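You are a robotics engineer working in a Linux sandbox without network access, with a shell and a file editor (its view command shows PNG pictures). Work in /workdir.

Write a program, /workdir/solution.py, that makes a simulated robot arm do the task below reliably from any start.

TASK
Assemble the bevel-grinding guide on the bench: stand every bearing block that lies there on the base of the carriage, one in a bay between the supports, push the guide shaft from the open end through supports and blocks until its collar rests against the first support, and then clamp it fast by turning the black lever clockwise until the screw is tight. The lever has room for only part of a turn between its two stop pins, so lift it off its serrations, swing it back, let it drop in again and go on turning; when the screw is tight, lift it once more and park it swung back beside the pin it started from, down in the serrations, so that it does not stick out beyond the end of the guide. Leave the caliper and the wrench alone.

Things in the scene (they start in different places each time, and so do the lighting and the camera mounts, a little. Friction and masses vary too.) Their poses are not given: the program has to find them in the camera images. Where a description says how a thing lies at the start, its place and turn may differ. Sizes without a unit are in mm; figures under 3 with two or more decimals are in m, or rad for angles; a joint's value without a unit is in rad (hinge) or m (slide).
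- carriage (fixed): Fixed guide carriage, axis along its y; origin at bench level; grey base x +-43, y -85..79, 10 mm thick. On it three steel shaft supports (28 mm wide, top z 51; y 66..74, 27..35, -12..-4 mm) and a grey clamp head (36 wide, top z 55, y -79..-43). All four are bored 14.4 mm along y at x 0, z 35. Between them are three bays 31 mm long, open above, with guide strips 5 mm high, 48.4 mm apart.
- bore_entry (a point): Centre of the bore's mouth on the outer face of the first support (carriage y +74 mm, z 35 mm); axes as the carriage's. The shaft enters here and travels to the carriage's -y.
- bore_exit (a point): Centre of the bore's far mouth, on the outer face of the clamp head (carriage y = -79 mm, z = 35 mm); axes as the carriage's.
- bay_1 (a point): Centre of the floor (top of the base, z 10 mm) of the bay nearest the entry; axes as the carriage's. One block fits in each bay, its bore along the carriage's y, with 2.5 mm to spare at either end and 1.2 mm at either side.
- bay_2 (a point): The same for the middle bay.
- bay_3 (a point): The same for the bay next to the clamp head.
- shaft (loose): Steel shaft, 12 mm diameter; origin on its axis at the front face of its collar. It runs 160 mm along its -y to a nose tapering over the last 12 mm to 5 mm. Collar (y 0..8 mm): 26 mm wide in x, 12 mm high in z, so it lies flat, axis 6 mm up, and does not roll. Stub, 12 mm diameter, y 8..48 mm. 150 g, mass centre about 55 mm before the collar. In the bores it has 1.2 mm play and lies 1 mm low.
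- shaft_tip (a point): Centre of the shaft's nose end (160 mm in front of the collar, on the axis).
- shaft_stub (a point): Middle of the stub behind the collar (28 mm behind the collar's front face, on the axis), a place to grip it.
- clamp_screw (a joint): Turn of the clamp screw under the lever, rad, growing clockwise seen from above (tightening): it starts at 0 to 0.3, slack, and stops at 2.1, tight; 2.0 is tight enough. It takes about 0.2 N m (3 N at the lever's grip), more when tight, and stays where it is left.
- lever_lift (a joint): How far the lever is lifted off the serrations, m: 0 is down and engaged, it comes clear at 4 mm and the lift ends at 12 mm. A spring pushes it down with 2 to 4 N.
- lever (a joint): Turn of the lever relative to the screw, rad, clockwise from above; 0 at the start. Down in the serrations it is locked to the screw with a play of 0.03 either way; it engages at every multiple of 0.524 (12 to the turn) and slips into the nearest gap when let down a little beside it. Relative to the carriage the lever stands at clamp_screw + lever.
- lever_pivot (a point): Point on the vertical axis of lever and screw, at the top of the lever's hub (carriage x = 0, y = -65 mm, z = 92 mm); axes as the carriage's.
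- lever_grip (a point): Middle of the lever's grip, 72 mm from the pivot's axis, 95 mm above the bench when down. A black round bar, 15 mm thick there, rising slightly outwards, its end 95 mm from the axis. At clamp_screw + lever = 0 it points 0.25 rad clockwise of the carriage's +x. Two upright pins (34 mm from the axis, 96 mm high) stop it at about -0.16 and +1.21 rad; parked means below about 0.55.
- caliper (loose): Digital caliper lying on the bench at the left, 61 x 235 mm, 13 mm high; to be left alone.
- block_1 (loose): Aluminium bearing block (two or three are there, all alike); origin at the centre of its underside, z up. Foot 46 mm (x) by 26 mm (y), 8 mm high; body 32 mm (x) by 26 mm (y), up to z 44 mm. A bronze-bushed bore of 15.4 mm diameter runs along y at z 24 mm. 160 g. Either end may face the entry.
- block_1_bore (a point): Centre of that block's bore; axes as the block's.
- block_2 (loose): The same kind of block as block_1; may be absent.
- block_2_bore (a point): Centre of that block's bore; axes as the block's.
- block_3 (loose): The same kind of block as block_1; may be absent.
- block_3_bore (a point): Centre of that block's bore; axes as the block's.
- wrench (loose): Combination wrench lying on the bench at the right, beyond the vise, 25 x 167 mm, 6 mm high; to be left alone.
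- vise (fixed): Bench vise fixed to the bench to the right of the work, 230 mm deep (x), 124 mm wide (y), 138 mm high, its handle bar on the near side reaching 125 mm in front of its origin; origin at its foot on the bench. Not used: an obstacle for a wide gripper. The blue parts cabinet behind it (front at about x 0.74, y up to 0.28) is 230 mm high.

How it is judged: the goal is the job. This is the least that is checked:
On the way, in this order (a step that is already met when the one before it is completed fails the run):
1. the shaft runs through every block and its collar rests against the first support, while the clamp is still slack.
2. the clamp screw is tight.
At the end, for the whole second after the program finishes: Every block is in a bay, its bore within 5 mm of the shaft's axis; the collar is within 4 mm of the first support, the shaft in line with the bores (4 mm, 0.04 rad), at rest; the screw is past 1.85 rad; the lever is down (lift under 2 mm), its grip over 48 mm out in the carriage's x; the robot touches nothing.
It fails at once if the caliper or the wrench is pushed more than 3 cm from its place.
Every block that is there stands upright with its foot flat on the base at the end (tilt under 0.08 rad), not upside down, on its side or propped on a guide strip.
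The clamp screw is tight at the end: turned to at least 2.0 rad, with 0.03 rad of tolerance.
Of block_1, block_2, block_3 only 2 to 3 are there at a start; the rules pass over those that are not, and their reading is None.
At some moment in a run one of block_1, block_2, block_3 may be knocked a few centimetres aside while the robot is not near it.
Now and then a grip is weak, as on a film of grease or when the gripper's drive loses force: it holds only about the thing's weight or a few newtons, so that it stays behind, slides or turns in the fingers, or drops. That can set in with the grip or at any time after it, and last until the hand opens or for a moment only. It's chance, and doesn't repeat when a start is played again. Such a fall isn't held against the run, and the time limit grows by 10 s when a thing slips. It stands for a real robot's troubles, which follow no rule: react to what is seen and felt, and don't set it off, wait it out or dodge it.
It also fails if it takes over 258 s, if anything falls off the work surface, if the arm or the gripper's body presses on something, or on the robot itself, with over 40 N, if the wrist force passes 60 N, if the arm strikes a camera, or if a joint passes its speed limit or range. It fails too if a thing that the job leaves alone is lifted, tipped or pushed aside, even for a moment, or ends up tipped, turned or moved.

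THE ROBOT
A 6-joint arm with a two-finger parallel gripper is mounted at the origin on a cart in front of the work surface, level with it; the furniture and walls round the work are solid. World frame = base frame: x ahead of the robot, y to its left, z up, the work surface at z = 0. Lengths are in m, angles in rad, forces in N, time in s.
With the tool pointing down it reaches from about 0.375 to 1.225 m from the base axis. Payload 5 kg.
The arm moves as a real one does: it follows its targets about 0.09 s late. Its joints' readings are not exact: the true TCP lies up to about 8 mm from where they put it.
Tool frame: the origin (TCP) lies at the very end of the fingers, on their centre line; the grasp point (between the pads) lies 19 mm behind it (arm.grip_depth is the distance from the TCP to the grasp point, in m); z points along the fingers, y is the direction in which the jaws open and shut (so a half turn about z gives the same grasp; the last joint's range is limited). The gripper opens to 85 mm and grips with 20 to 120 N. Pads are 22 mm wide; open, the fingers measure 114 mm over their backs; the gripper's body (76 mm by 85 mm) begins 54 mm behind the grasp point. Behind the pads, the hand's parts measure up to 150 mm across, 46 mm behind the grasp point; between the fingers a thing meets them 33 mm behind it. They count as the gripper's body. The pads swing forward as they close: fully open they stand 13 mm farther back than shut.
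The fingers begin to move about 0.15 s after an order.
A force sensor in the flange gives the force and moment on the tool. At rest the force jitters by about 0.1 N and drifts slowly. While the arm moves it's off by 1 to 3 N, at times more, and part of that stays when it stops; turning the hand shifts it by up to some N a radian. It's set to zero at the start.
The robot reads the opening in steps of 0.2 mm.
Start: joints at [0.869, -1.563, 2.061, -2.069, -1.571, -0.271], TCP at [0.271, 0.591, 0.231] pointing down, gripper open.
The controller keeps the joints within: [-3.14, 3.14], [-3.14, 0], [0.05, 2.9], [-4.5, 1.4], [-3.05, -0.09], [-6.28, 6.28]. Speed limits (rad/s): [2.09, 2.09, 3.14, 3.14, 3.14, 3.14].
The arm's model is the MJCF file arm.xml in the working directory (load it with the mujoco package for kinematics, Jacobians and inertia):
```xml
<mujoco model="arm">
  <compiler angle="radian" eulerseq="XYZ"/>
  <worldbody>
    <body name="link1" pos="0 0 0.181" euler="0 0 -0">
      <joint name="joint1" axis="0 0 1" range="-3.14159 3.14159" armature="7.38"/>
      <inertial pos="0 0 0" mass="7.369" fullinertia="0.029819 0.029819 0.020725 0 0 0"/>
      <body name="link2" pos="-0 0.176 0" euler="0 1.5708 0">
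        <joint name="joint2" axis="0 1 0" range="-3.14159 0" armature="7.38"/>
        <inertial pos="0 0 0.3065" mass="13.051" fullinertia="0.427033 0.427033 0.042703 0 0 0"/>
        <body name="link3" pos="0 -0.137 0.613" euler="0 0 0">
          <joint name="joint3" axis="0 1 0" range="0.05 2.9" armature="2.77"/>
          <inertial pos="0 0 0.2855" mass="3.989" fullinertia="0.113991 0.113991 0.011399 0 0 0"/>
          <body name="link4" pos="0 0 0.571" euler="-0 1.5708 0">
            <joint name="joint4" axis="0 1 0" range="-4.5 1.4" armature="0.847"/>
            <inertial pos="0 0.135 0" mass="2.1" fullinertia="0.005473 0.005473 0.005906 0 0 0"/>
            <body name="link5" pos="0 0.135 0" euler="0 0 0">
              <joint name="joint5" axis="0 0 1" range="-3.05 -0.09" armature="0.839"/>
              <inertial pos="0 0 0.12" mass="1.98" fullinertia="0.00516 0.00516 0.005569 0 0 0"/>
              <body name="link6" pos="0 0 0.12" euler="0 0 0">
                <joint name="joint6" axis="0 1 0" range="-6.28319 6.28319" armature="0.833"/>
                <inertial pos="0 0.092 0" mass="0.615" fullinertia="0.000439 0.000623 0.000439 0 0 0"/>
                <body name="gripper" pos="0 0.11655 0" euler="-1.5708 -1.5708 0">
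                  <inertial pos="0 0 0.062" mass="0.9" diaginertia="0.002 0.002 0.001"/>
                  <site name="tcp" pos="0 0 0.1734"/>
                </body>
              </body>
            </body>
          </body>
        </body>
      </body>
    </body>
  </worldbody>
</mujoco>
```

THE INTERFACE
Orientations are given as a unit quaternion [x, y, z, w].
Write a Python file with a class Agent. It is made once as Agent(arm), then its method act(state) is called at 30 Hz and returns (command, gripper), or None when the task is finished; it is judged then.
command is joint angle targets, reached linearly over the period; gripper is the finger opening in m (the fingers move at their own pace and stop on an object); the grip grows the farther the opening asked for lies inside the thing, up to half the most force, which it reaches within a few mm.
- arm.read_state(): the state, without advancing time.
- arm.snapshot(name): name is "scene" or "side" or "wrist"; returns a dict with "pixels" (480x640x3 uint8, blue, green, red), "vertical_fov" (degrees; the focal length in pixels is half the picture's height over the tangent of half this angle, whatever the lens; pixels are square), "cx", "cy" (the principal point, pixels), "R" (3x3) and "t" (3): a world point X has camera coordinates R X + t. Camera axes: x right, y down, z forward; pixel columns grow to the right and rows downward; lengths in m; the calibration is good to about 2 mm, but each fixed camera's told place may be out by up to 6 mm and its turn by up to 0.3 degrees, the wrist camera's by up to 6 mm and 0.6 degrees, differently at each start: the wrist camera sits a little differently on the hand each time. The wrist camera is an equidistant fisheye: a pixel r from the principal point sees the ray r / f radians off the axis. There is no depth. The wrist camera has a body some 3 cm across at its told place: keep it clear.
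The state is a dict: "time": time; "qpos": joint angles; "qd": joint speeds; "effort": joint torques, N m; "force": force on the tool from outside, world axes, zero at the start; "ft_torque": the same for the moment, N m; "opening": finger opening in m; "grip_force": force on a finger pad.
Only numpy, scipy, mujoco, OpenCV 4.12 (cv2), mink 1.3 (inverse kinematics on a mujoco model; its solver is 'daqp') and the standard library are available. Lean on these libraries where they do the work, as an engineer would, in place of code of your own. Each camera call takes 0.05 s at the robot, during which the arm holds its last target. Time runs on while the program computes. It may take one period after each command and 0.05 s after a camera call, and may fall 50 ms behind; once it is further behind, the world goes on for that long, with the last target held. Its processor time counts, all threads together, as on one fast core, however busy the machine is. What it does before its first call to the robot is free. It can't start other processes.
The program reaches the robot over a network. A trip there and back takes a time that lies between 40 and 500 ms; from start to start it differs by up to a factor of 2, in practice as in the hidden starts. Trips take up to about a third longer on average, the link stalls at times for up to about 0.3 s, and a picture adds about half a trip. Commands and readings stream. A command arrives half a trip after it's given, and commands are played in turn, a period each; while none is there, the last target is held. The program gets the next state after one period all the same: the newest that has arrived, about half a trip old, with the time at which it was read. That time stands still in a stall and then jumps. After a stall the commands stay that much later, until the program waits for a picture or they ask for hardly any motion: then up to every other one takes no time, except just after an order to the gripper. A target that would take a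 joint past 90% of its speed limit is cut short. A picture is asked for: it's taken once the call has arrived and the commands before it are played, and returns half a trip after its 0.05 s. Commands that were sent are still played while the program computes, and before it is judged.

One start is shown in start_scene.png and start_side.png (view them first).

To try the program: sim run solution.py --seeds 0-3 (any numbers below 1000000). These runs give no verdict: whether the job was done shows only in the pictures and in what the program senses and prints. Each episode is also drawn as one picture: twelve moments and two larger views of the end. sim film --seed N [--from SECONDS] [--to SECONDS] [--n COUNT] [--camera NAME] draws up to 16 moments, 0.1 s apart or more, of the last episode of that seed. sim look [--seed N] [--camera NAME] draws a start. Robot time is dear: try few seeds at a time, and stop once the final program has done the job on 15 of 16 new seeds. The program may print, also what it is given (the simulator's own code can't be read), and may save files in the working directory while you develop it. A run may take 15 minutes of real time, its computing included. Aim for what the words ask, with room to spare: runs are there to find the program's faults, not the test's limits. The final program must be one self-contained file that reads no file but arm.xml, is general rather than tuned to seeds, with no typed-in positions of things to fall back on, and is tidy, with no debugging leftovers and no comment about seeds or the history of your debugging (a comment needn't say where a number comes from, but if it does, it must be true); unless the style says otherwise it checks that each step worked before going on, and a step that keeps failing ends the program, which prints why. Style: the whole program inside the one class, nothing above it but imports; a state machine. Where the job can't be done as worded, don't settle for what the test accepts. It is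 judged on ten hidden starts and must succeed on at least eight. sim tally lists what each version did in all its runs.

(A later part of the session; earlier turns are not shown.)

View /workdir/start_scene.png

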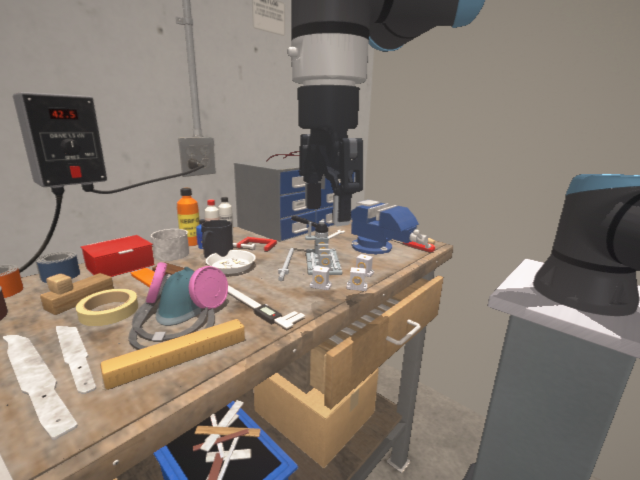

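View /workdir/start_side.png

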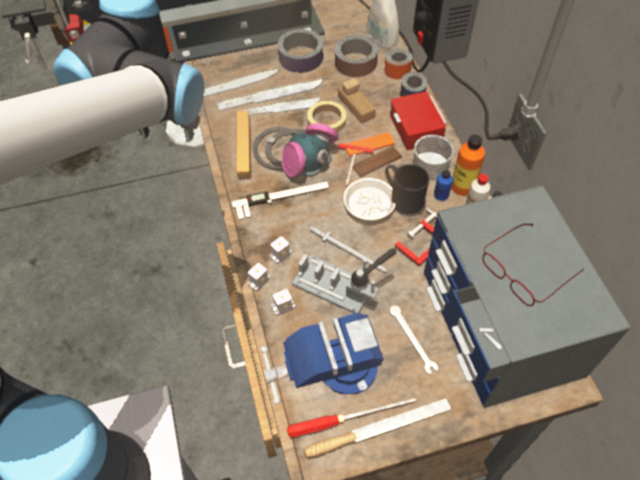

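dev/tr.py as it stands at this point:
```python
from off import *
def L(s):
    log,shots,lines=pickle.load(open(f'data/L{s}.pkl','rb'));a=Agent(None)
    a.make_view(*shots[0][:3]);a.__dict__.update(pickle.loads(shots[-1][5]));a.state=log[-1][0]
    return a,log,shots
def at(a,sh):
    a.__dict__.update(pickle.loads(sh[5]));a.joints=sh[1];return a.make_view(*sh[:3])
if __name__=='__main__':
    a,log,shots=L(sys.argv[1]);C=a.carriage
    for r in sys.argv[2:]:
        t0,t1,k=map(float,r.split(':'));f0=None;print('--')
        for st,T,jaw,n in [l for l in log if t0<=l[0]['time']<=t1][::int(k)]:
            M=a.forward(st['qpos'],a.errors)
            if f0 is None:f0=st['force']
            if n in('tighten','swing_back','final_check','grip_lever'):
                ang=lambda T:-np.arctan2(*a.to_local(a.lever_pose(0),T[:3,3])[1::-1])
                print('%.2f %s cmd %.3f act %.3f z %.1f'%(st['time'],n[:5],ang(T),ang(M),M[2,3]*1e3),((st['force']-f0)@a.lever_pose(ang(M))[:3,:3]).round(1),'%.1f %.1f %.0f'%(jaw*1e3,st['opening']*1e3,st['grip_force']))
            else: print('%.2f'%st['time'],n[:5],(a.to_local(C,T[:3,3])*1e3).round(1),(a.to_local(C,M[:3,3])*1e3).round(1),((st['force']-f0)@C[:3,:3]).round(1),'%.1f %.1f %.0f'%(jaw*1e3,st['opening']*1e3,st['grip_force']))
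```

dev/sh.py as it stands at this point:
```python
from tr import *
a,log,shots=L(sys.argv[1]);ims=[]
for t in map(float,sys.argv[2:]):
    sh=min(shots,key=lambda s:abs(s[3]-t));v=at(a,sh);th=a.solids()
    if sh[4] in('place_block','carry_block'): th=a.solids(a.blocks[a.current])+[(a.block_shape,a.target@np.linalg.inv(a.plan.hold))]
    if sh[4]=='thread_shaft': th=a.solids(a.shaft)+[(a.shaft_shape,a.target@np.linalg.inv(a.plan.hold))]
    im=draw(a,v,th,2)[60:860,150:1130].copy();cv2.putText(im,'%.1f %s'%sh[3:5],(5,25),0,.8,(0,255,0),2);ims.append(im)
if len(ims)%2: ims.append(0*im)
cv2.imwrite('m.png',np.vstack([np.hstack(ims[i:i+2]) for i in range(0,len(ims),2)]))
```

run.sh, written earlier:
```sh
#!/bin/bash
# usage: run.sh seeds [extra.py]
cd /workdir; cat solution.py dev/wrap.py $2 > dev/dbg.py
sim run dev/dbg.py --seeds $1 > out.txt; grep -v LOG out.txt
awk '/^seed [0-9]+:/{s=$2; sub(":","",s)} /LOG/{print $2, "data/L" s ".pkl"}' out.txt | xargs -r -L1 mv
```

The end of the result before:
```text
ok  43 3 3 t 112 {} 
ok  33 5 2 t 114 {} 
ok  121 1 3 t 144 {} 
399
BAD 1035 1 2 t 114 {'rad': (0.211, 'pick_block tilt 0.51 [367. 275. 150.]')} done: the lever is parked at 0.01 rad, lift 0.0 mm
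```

```bash
cd /workdir && awk 'length>120{print FILENAME": "FNR}' solution.py; md5sum solution.py && sim run solution.py --seeds 102,200-202 | tee final2.txt; sim tally | tail -1
```

```text
c2004853d6dff1aaacc18a2114c5ecd4  solution.py
seed 102: ran (138.38 s, 4.75 s of it while the program computed)
  peaks (forces smoothed over 0.04 s; joint_speed as a share of its limit): {'wrist_N': 13.26, 'joint_speed': 0.79}
  printed:
       9.8 s  found the carriage, the shaft and 2 blocks
      30.9 s  a block stands in bay 1
      46.7 s  a block stands in bay 2
      57.8 s  2 blocks are to be seen in all
      94.9 s  the shaft is home
     108.4 s  the lever is at the far pin
     120.0 s  the screw is tight with the lever at 1.11 rad
     128.7 s  the screw is tight with the lever at 0.06 rad
     137.1 s  done: the lever is parked at 0.00 rad, lift -0.6 mm
seed 200: ran (172.16 s, 5.31 s of it while the program computed)
  peaks (forces smoothed over 0.04 s; joint_speed as a share of its limit): {'wrist_N': 12.7, 'joint_speed': 0.79}
  printed:
       9.5 s  found the carriage, the shaft and 3 blocks
      27.0 s  a block stands in bay 1
      40.9 s  a block is set aside for a new grasp
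      49.2 s  the block dropped or met something on its way
      54.0 s  found the block again, tilted 0.00 rad
      67.5 s  a block stands in bay 2
      81.6 s  a block stands in bay 3
      92.2 s  the shaft slipped or met something on its way
     130.2 s  the shaft is home
     142.8 s  the lever is at the far pin
     154.2 s  the screw is tight with the lever at 1.11 rad
     162.8 s  the screw is tight with the lever at 0.06 rad
     170.8 s  done: the lever is parked at 0.01 rad, lift -0.4 mm
seed 201: ran (93.87 s, 12.52 s of it while the program computed)
  peaks (forces smoothed over 0.04 s; joint_speed as a share of its limit): {'wrist_N': 9.06, 'joint_speed': 0.7}
  printed:
       9.6 s  found the carriage, the shaft and 2 blocks
      30.8 s  a block stands in bay 1
      34.8 s  the block is not where it was
      37.9 s  found the block again, tilted 0.03 rad
      38.5 s  no room to grasp any of the loose blocks
      50.6 s  2 blocks are to be seen in all
      52.8 s  no room to grasp any of the loose blocks
      64.3 s  2 blocks are to be seen in all
      65.4 s  no room to grasp any of the loose blocks
      77.1 s  2 blocks are to be seen in all
      78.9 s  no room to grasp any of the loose blocks
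      90.6 s  2 blocks are to be seen in all
      92.1 s  no room to grasp any of the loose blocks
      92.1 s  giving up: 'take stock' was tried 4 times and the job does not get on
seed 202: ran (175.37 s, 7.77 s of it while the program computed)
  peaks (forces smoothed over 0.04 s; joint_speed as a share of its limit): {'wrist_N': 13.63, 'joint_speed': 0.79}
  printed:
       9.6 s  found the carriage, the shaft and 3 blocks
      30.7 s  a block stands in bay 1
      33.1 s  the block is not where it was
      36.3 s  found the block again, tilted 0.00 rad
      46.1 s  the block dropped or met something on its way
      50.6 s  found the block again, tilted 0.00 rad
      66.9 s  a block stands in bay 2
      72.9 s  the block has slipped in the fingers
      81.9 s  found the block again, tilted 0.00 rad
      95.8 s  a block stands in bay 3
     133.2 s  the shaft is home
     146.0 s  the lever is at the far pin
     157.4 s  the screw is tight with the lever at 1.11 rad
     166.0 s  the screw is tight with the lever at 0.06 rad
     174.1 s  done: the lever is parked at 0.00 rad, lift -0.7 mm
seed 102 drawn, picture: /workdir/pics/film_46_102.png
seed 200 drawn, picture: /workdir/pics/film_46_200.png
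seed 201 drawn, picture: /workdir/pics/film_46_201.png
seed 202 drawn, picture: /workdir/pics/film_46_202.png
4 run
version 14, solution.py as it stands: 4 runs, on seeds 102,200-202; peak wrist force 14 N, highest fall 0 mm, largest shift of a thing to be left alone 24 mm
```

View /workdir/pics/film_46_201.png

```bash
cd /workdir && sim film --seed 201 --from 8 --to 38 --n 16 --camera wrist;  sim film --seed 201 --from 8 --to 38 --n 16 --camera scene
```

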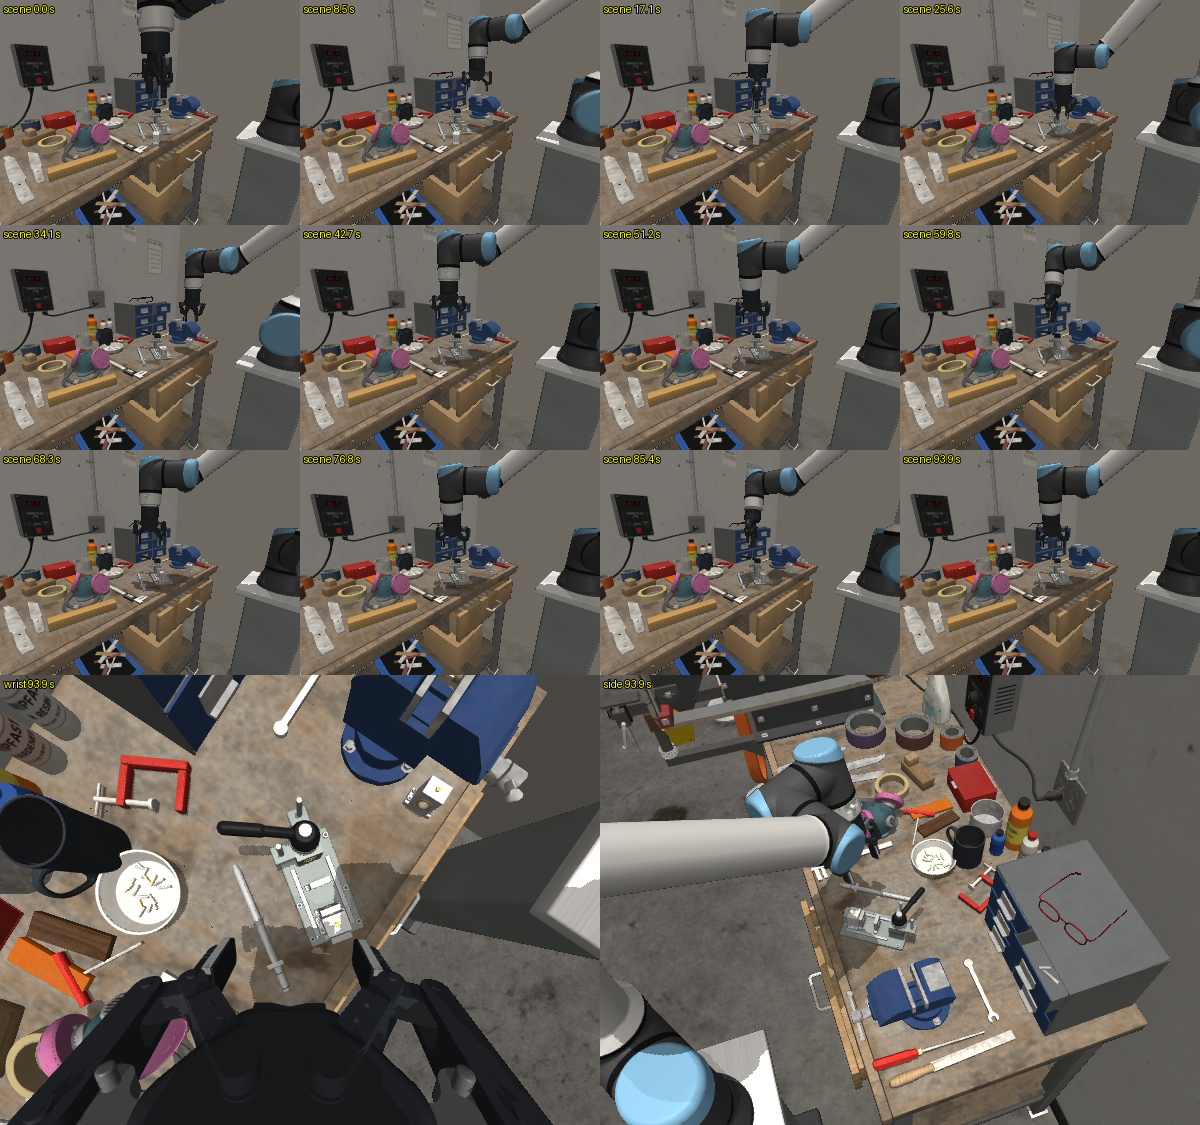

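```text
picture: /workdir/pics/part_7_201.png
picture: /workdir/pics/part_8_201.png
```

View /workdir/pics/part_7_201.png

View /workdir/pics/film_46_200.png

View /workdir/pics/film_46_202.png

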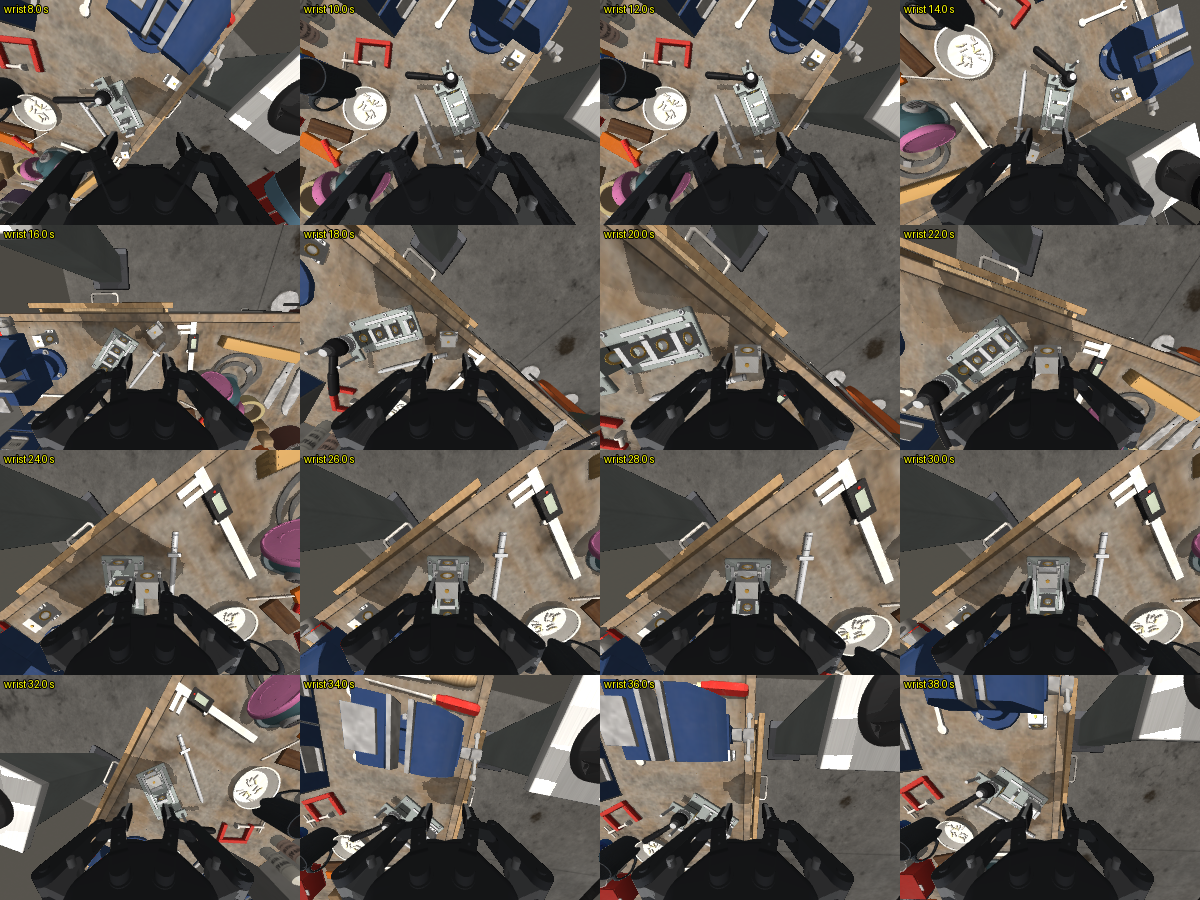

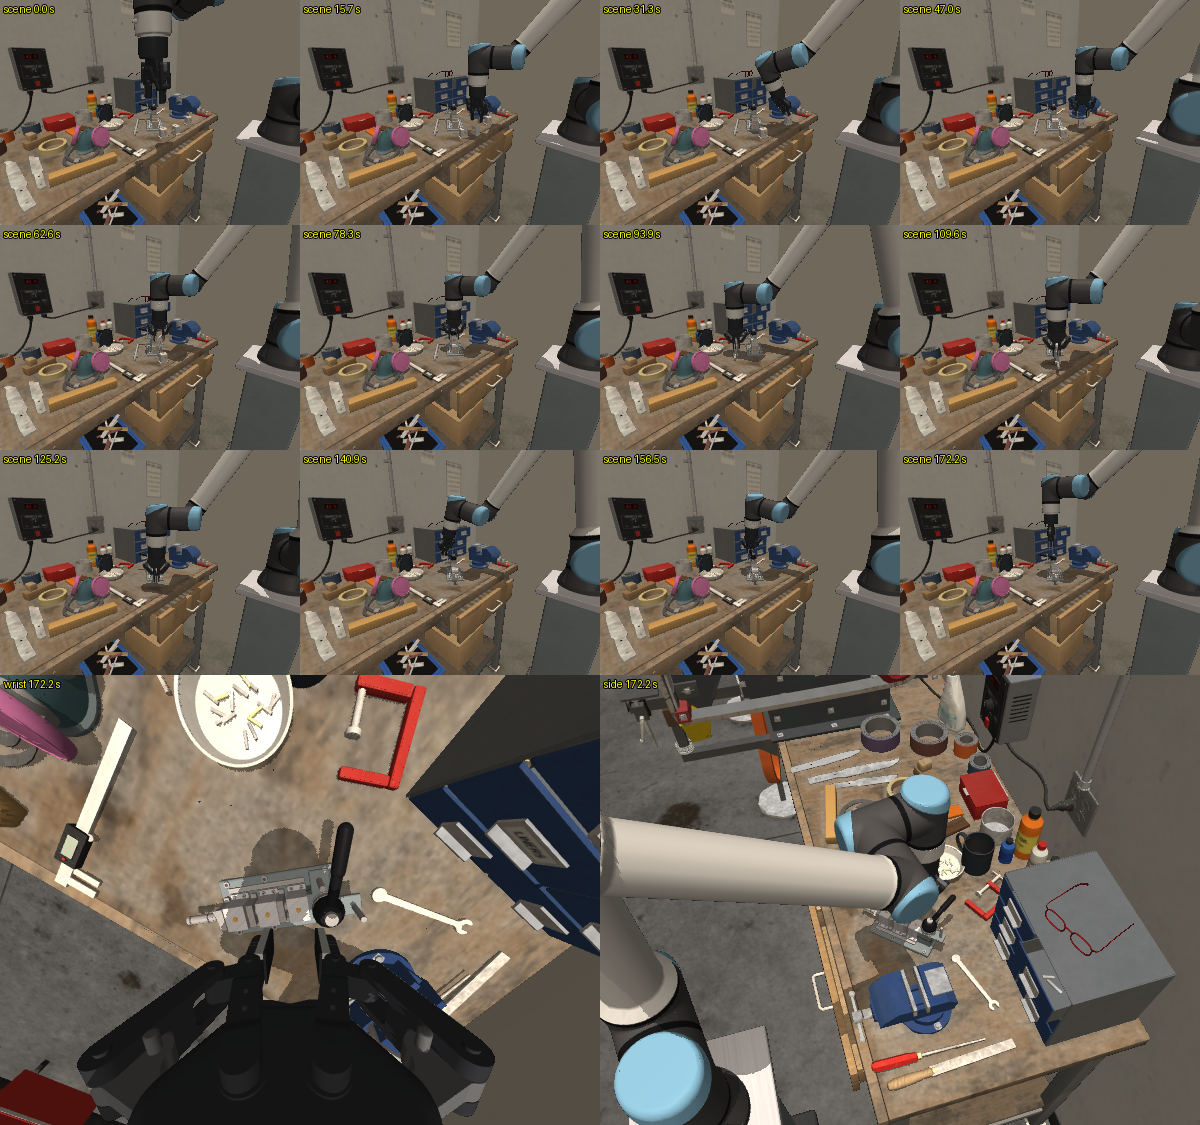

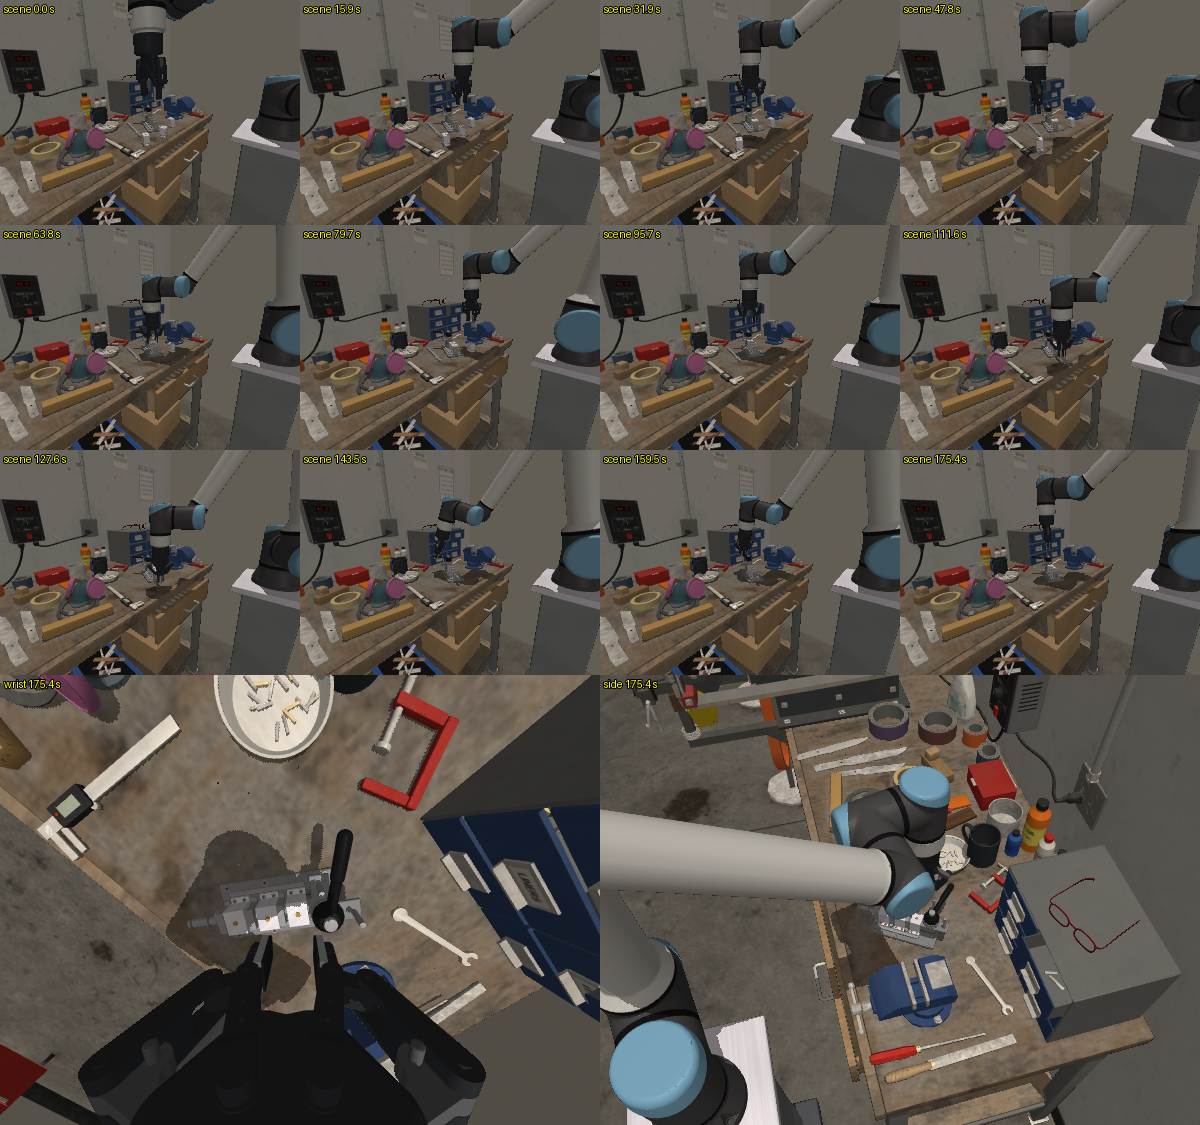

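```bash
cd /workdir && cat > dev/crop.py <<'E'
import cv2,glob,os,sys,numpy as np
x0,x1,y0,y1=map(int,sys.argv[2:6]);k=400/(x1-x0)
f=max(glob.glob(f'pics/part_*_{sys.argv[1]}.png'),key=os.path.getmtime);im=cv2.imread(f)
T=[]
for r in range(4):
  for c in range(4):
    t=cv2.resize(im[r*225+y0:r*225+y1,c*300+x0:c*300+x1],None,fx=k,fy=k,interpolation=cv2.INTER_CUBIC);t[:14,:80]=im[r*225:r*225+14,c*300:c*300+80];T.append(t)
cv2.imwrite('m.png',np.vstack([np.hstack(T[i:i+4]) for i in range(0,16,4)]))
E
sim film --seed 202 --from 9 --to 54 --n 16 --camera scene; python3 dev/crop.py 202 95 175 110 170; cat dev/wrap.py
```

View /workdir/m.png

```text
picture: /workdir/pics/part_9_202.png


import pickle, sys, os, time as _t
Base = Agent
class Agent(Base):
    def __init__(s, arm):
        super().__init__(arm); s.log=[]; s.shots=[]; s.lines=[]; s.name=''
        for n in 'survey choose_block pick_block carry_block abandon_block place_block check_block find_block take_stock return_shaft check_bays pick_shaft thread_shaft find_shaft push_shaft grip_lever tighten swing_back final_check'.split():
            def mk(n,f):
                def g():
                    s.name=n; s.note('== '+n); return (yield from f())
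                return g
            setattr(s,n,mk(n,getattr(s,n)))
    def note(s,t): s.lines.append('%6.1f %s'%(s.state['time'],t))
    def report(s,t): s.note('!! '+t); super().report(t)
    def fit(s,shape,frame,views,free,*a,**k):
        r=super().fit(shape,frame,views,free,*a,**k)
        if s.name not in ('survey',) and sys._getframe(1).f_code.co_name not in ('<genexpr>','<lambda>') and s.lines[-1][:6]!=s.lines[max(-6,-len(s.lines))][:6]: s.nf(frame,r)
        return r
    def best_fit(s,shape,g,*a,**k):
        g=list(g); r=super().best_fit(shape,g,*a,**k)
        if g: s.nf(g[0],r)
        return r
    def nf(s,frame,r):
        D=np.linalg.inv(frame)@r[0]; s.note('   fit %s %.2f d=%s r=%s'%(sys._getframe(2).f_code.co_name,r[1],(D[:3,3]*1e3).round(2),(Rotation.from_matrix(D[:3,:3]).as_rotvec()*1e3).round(0)))
    def make_view(s,shot,j,o):
        if len(s.shots)<60: s.shots.append((dict(shot),j,o,s.state['time'],s.name,pickle.dumps({k:getattr(s,k) for k in 'target errors carriage shaft lever_angle blocks bystanders current plan'.split()})))
        return super().make_view(shot,j,o)
    def hook(s,r): return r
    def act(s,st):
        try: r=super().act(st)
        except Exception:
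            import traceback; print(traceback.format_exc()); r=None
        if r is not None: r=s.hook(r)
        s.log.append((st,s.target,s.jaw,s.name))
        if st['grip_force']<20 and len(s.log)>3 and s.log[-2][0]['grip_force']>25 and s.log[-12][2]==s.jaw and s.jaw<st['opening']+.001 and all(l[2]==s.jaw for l in s.log[-12:]): s.report('[dev] grip dip in '+s.name)
        if r is None or st['time']>255:
            n='data/log_%d.pkl'%int(s.shots[0][0]['pixels'].sum()); print('LOG',n)
            pickle.dump((s.log,s.shots,s.lines),open(n,'wb')); return None
        return r
```

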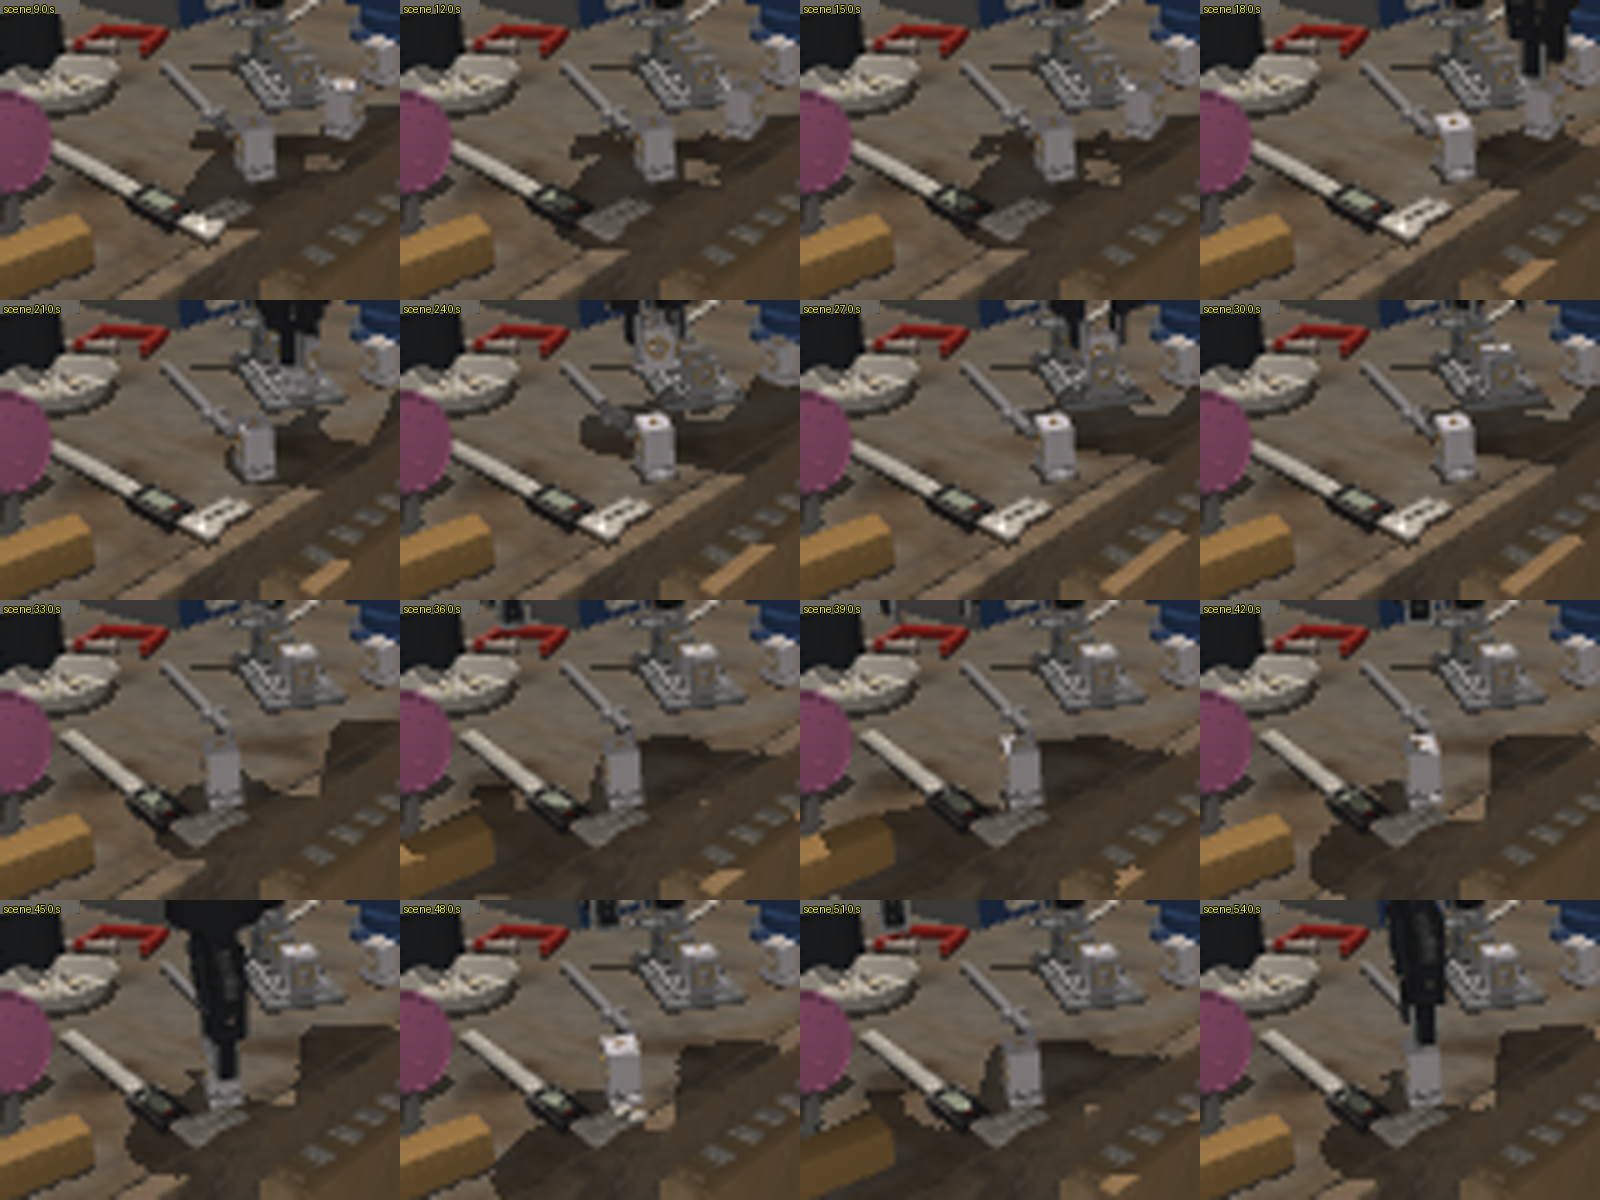

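```bash
cd /workdir && cat > dev/stop.py <<'E'

Logged = Agent
class Agent(Logged):
    def choose_block(s):
        yield from s.look()
        return "done"
E
bash dev/run.sh 201 dev/stop.py; cat > dev/p1.py <<'E'
from tr import *
a,log,shots=L('201');at(a,shots[-1]);print(ps(a.carriage),[ps(b) for b in a.blocks],ps(a.bystanders[1][1]))
print(planall(a))
E
python3 dev/p1.py; python3 dev/sh.py 201 6.3 7.8 9.2 4.8
```

View /workdir/m.png

```text
seed 201: ran (13.17 s, 2.17 s of it while the program computed)
  peaks (forces smoothed over 0.04 s; joint_speed as a share of its limit): {'wrist_N': 1.18, 'joint_speed': 0.58}
  printed:
       9.6 s  found the carriage, the shaft and 2 blocks
seed 201 drawn, picture: /workdir/pics/film_47_201.png
1 run
[467.2 323.9   0. ][54.74  0.    0.  ] ['[382.4 450.8   0. ][129.23   0.     0.  ]', '[391.5 168.5   0. ][-178.84    0.      0.  ]'] [469.   89.7   0. ][-0.38  0.    0.  ]
  0.43s [382.4 450.8   0. ][129.23   0.     0.  ] w 0.032 0.046 tilt 0.00 [ 0. -0. 21.] [[55.0, 143.0, 42.0], [74.0, 51.0, 42.0]]
  0.11s [391.5 168.5   0. ][-178.84    0.      0.  ] w 0.032 0.046 tilt 0.47 [ 0.  4. 22.] [[-171.0, -28.0, 30.0], [-74.0, 12.0, 30.0]]
take stock
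Traceback (most recent call last):
  File "/workdir/dev/sh.py", line 4, in <module>
    sh=min(shots,key=lambda s:abs(s[3]-t));v=at(a,sh);th=a.solids()
                                                         ~~~~~~~~^^
  File "/workdir/solution.py", line 443, in solids
    things = [(self.carriage_shape, self.carriage), (self.lever_shape, self.lever_pose(self.lever_angle)),
                                                                       ~~~~~~~~~~~~~~~^^^^^^^^^^^^^^^^^^
  File "/workdir/solution.py", line 475, in lever_pose
    return self.carriage @ self.pose(y=self.PIVOT_Y, yaw=-0.25 - angle)
                                                         ~~~~~~^~~~~~~
TypeError: unsupported operand type(s) for -: 'float' and 'NoneType'
```

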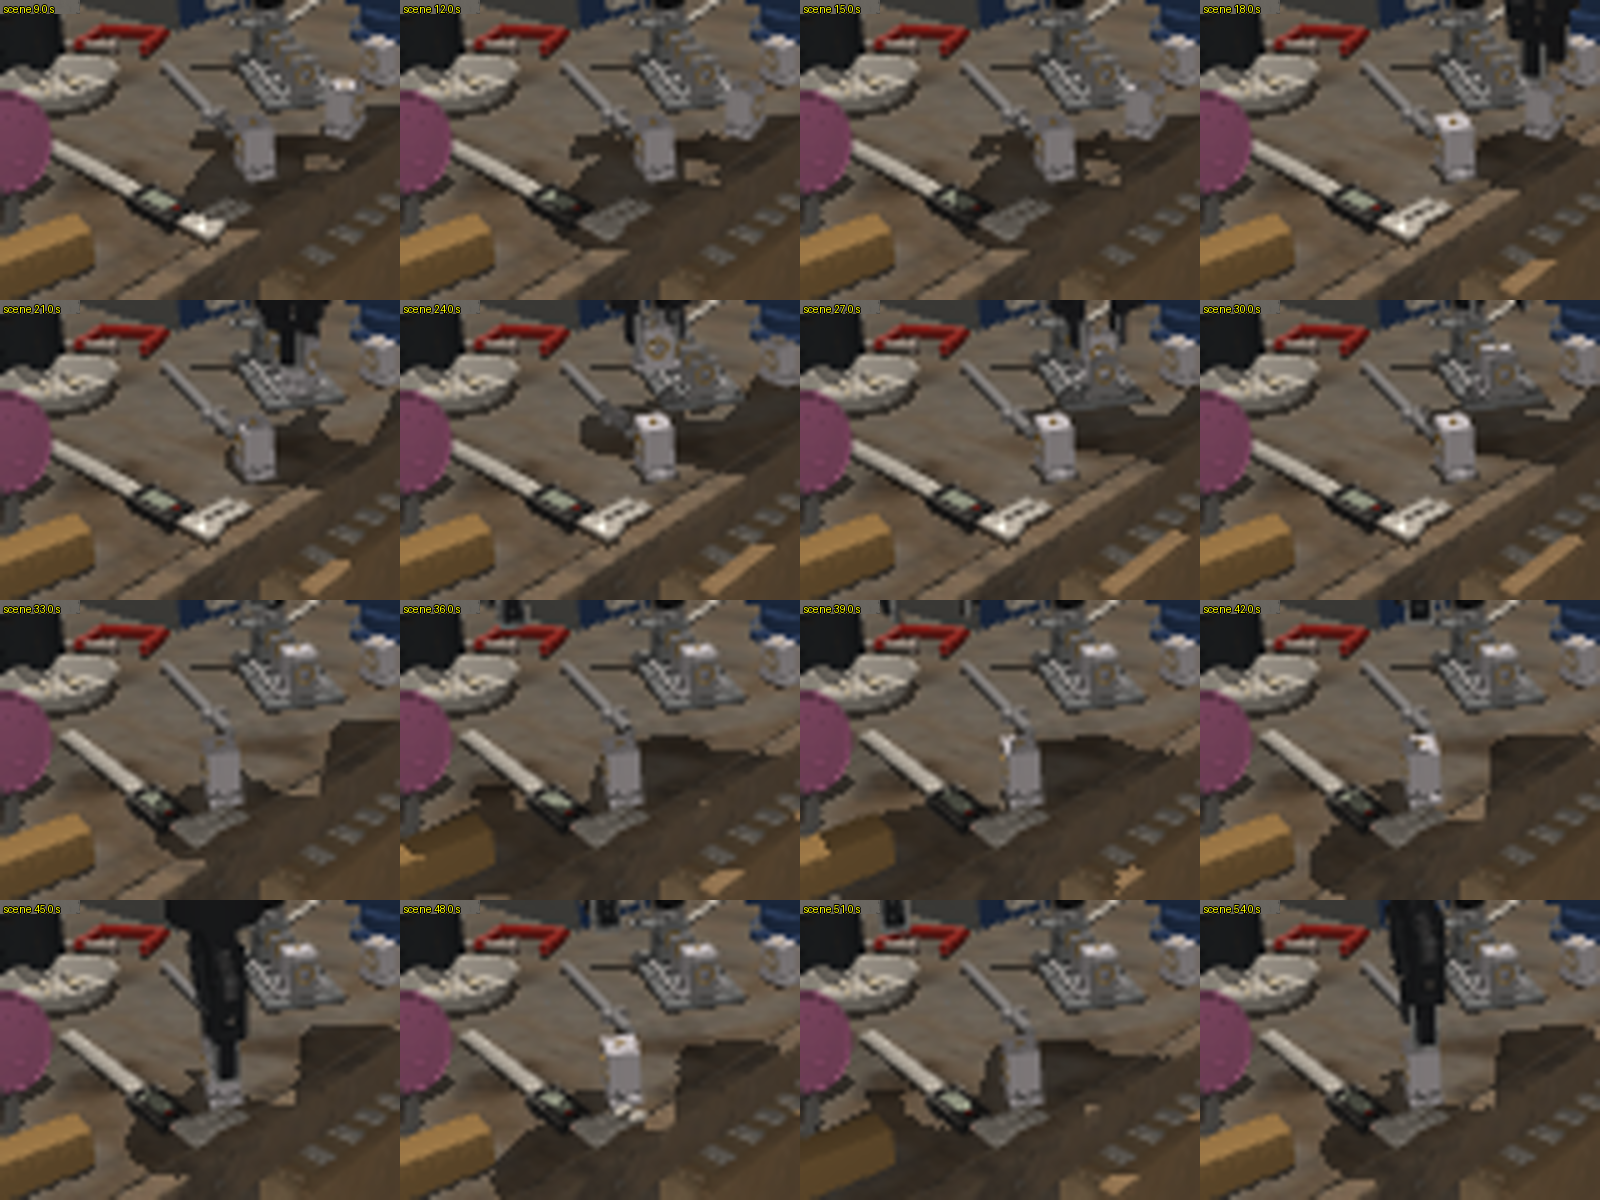

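```bash
cd /workdir && cat > dev/p2.py <<'E'
from tr import *
a,log,shots=L('201');v=at(a,shots[-1])
im=cv2.resize(cv2.imread('pics/film_46_201.png')[675:,:600],(640,480),interpolation=cv2.INTER_CUBIC)
sh=dict(shots[-1][0]);sh['pixels']=im;v2=a.make_view(sh,*shots[-1][1:3])
b=a.blocks.pop();f=a.locate_block([v2],a.around(b,.07),False);print(ps(b),None if f is None else ps(f))
th=a.solids()+[(a.block_shape,b)]
cv2.imwrite('m.png',np.hstack([draw(a,x,th,4)[0:800,1400:2300] for x in (v,v2)]))
E
python3 dev/p2.py
```

View /workdir/m.png

```text
[391.5 168.5   0. ][-178.84    0.      0.  ] None
```

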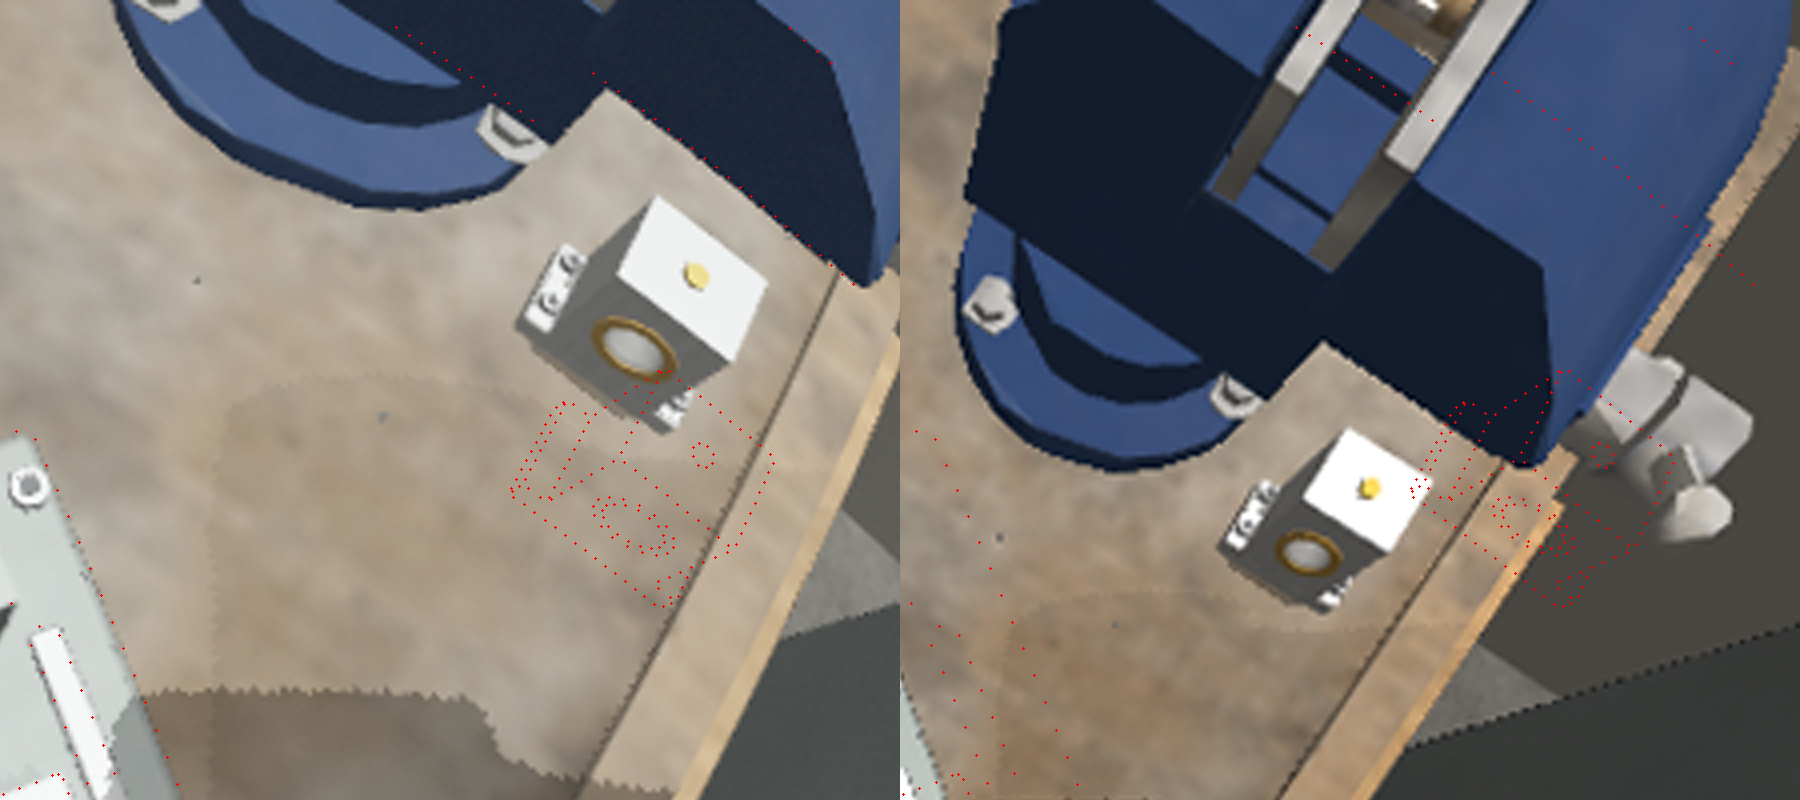

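```bash
cd /workdir && md5sum solution.py; cat > dev/p3.py <<'E'
from tr import *
import itertools
a,log,shots=L('201');v=at(a,shots[-1])
b=a.blocks.pop();f=a.locate_block([v],a.around(b,.07),False);print(ps(b),ps(f),(a.nominal_mount[:3,3]*1e3).round())
a.blocks=[a.carriage@a.pose(0,a.BAYS[0],.01),f];a.current=1
pickle.dump({k:getattr(a,k) for k in 'state joints target errors nominal_mount carriage shaft lever_angle blocks bystanders'.split()},open('data/w201.pkl','wb'))
sol=a.solids(f)
for flip in (0,np.pi):
  for pitch in np.arange(-1.4,1.41,.157):
    hold=a.pose(0,0,.029,flip+np.pi/2,pitch,np.pi)@a.pose(z=.001);g=f@hold
    if g[1,2]>-.3: continue
    parts=a.hand_parts(.039)
    cam=(g@a.nominal_mount)[:3,3]
    print('%.1f %.2f'%(flip,pitch),[round(1e3*a.clearance(a.to_world(g,p),sol)) for p in parts],'cam',(cam*1e3).round(),round(1e3*a.clearance(a.to_world(g,a.hand_points(.039)[-27:]),sol)),'minz %.0f'%(1e3*a.to_world(g,a.hand_points(.026))[:,2].min()),a.arm_allows(g),a.can_reach(g,.039,sol))
print([(p.width,p.opening,round(a.tilt_of(f@p.hold),2)) for p in a.block_grasps((0,1))], a.roomy_spots())
E
python3 dev/p3.py
```

```text
c2004853d6dff1aaacc18a2114c5ecd4  solution.py
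[391.5 168.5   0. ][-178.84    0.      0.  ] [410.9 130.3   0. ][-178.58    0.      0.  ] [  81.    4. -143.]
0.0 -1.40 [8, 20, 20, 20, 20, 10, 13, 20, 20, 20, 5, 20] cam [404. 256. 133.] 20 minz 4 False False
0.0 -1.24 [7, 18, 20, 20, 20, 8, 13, 20, 20, 20, 14, 20] cam [404. 239. 151.] 20 minz 16 False False
0.0 -1.09 [5, 15, 14, 20, 14, 6, 13, 20, 20, 20, 20, 20] cam [405. 218. 167.] 20 minz 19 False False
0.0 -0.93 [4, 13, 7, 19, 6, 5, 13, 19, 20, 20, 14, 20] cam [405. 196. 179.] 20 minz 20 False False
0.0 -0.77 [3, 10, 1, 15, 0, 4, 12, 14, 18, 14, 3, 20] cam [406. 171. 187.] 20 minz 21 False False
0.0 -0.61 [4, 8, 0, 8, 0, 5, 9, 8, 9, 8, 2, 19] cam [407. 146. 192.] 20 minz 22 True False
0.0 -0.46 [3, 5, 0, 0, 0, 4, 7, 1, 0, 1, 0, 6] cam [407. 120. 192.] 20 minz 24 True False
3.1 0.33 [3, 5, 0, 0, 0, 2, 3, 0, 0, 0, 0, 4] cam [412. 253. 138.] 20 minz 25 True False
3.1 0.48 [4, 7, 2, 1, 2, 3, 5, 0, 0, 0, 0, 8] cam [411. 268. 117.] 20 minz 23 True False
3.1 0.64 [5, 10, 9, 10, 9, 4, 8, 0, 9, 0, 3, 20] cam [411. 280.  94.] 20 minz 22 True False
3.1 0.80 [5, 12, 15, 19, 16, 3, 11, 2, 15, 0, 5, 20] cam [411. 289.  70.] 20 minz 21 True False
3.1 0.96 [5, 13, 20, 20, 20, 4, 13, 8, 20, 8, 16, 20] cam [411. 293.  45.] 6 minz 14 False False
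3.1 1.11 [7, 13, 20, 20, 20, 5, 16, 15, 20, 15, 20, 20] cam [411. 294.  19.] 0 minz -10 False False
3.1 1.27 [8, 13, 20, 20, 20, 7, 18, 20, 20, 20, 14, 20] cam [411. 290.  -6.] 0 minz -34 False False
[] [array([0.42, 0.23]), array([0.4 , 0.25]), array([0.4 , 0.43]), array([0.52, 0.47]), array([0.54, 0.49])]
```

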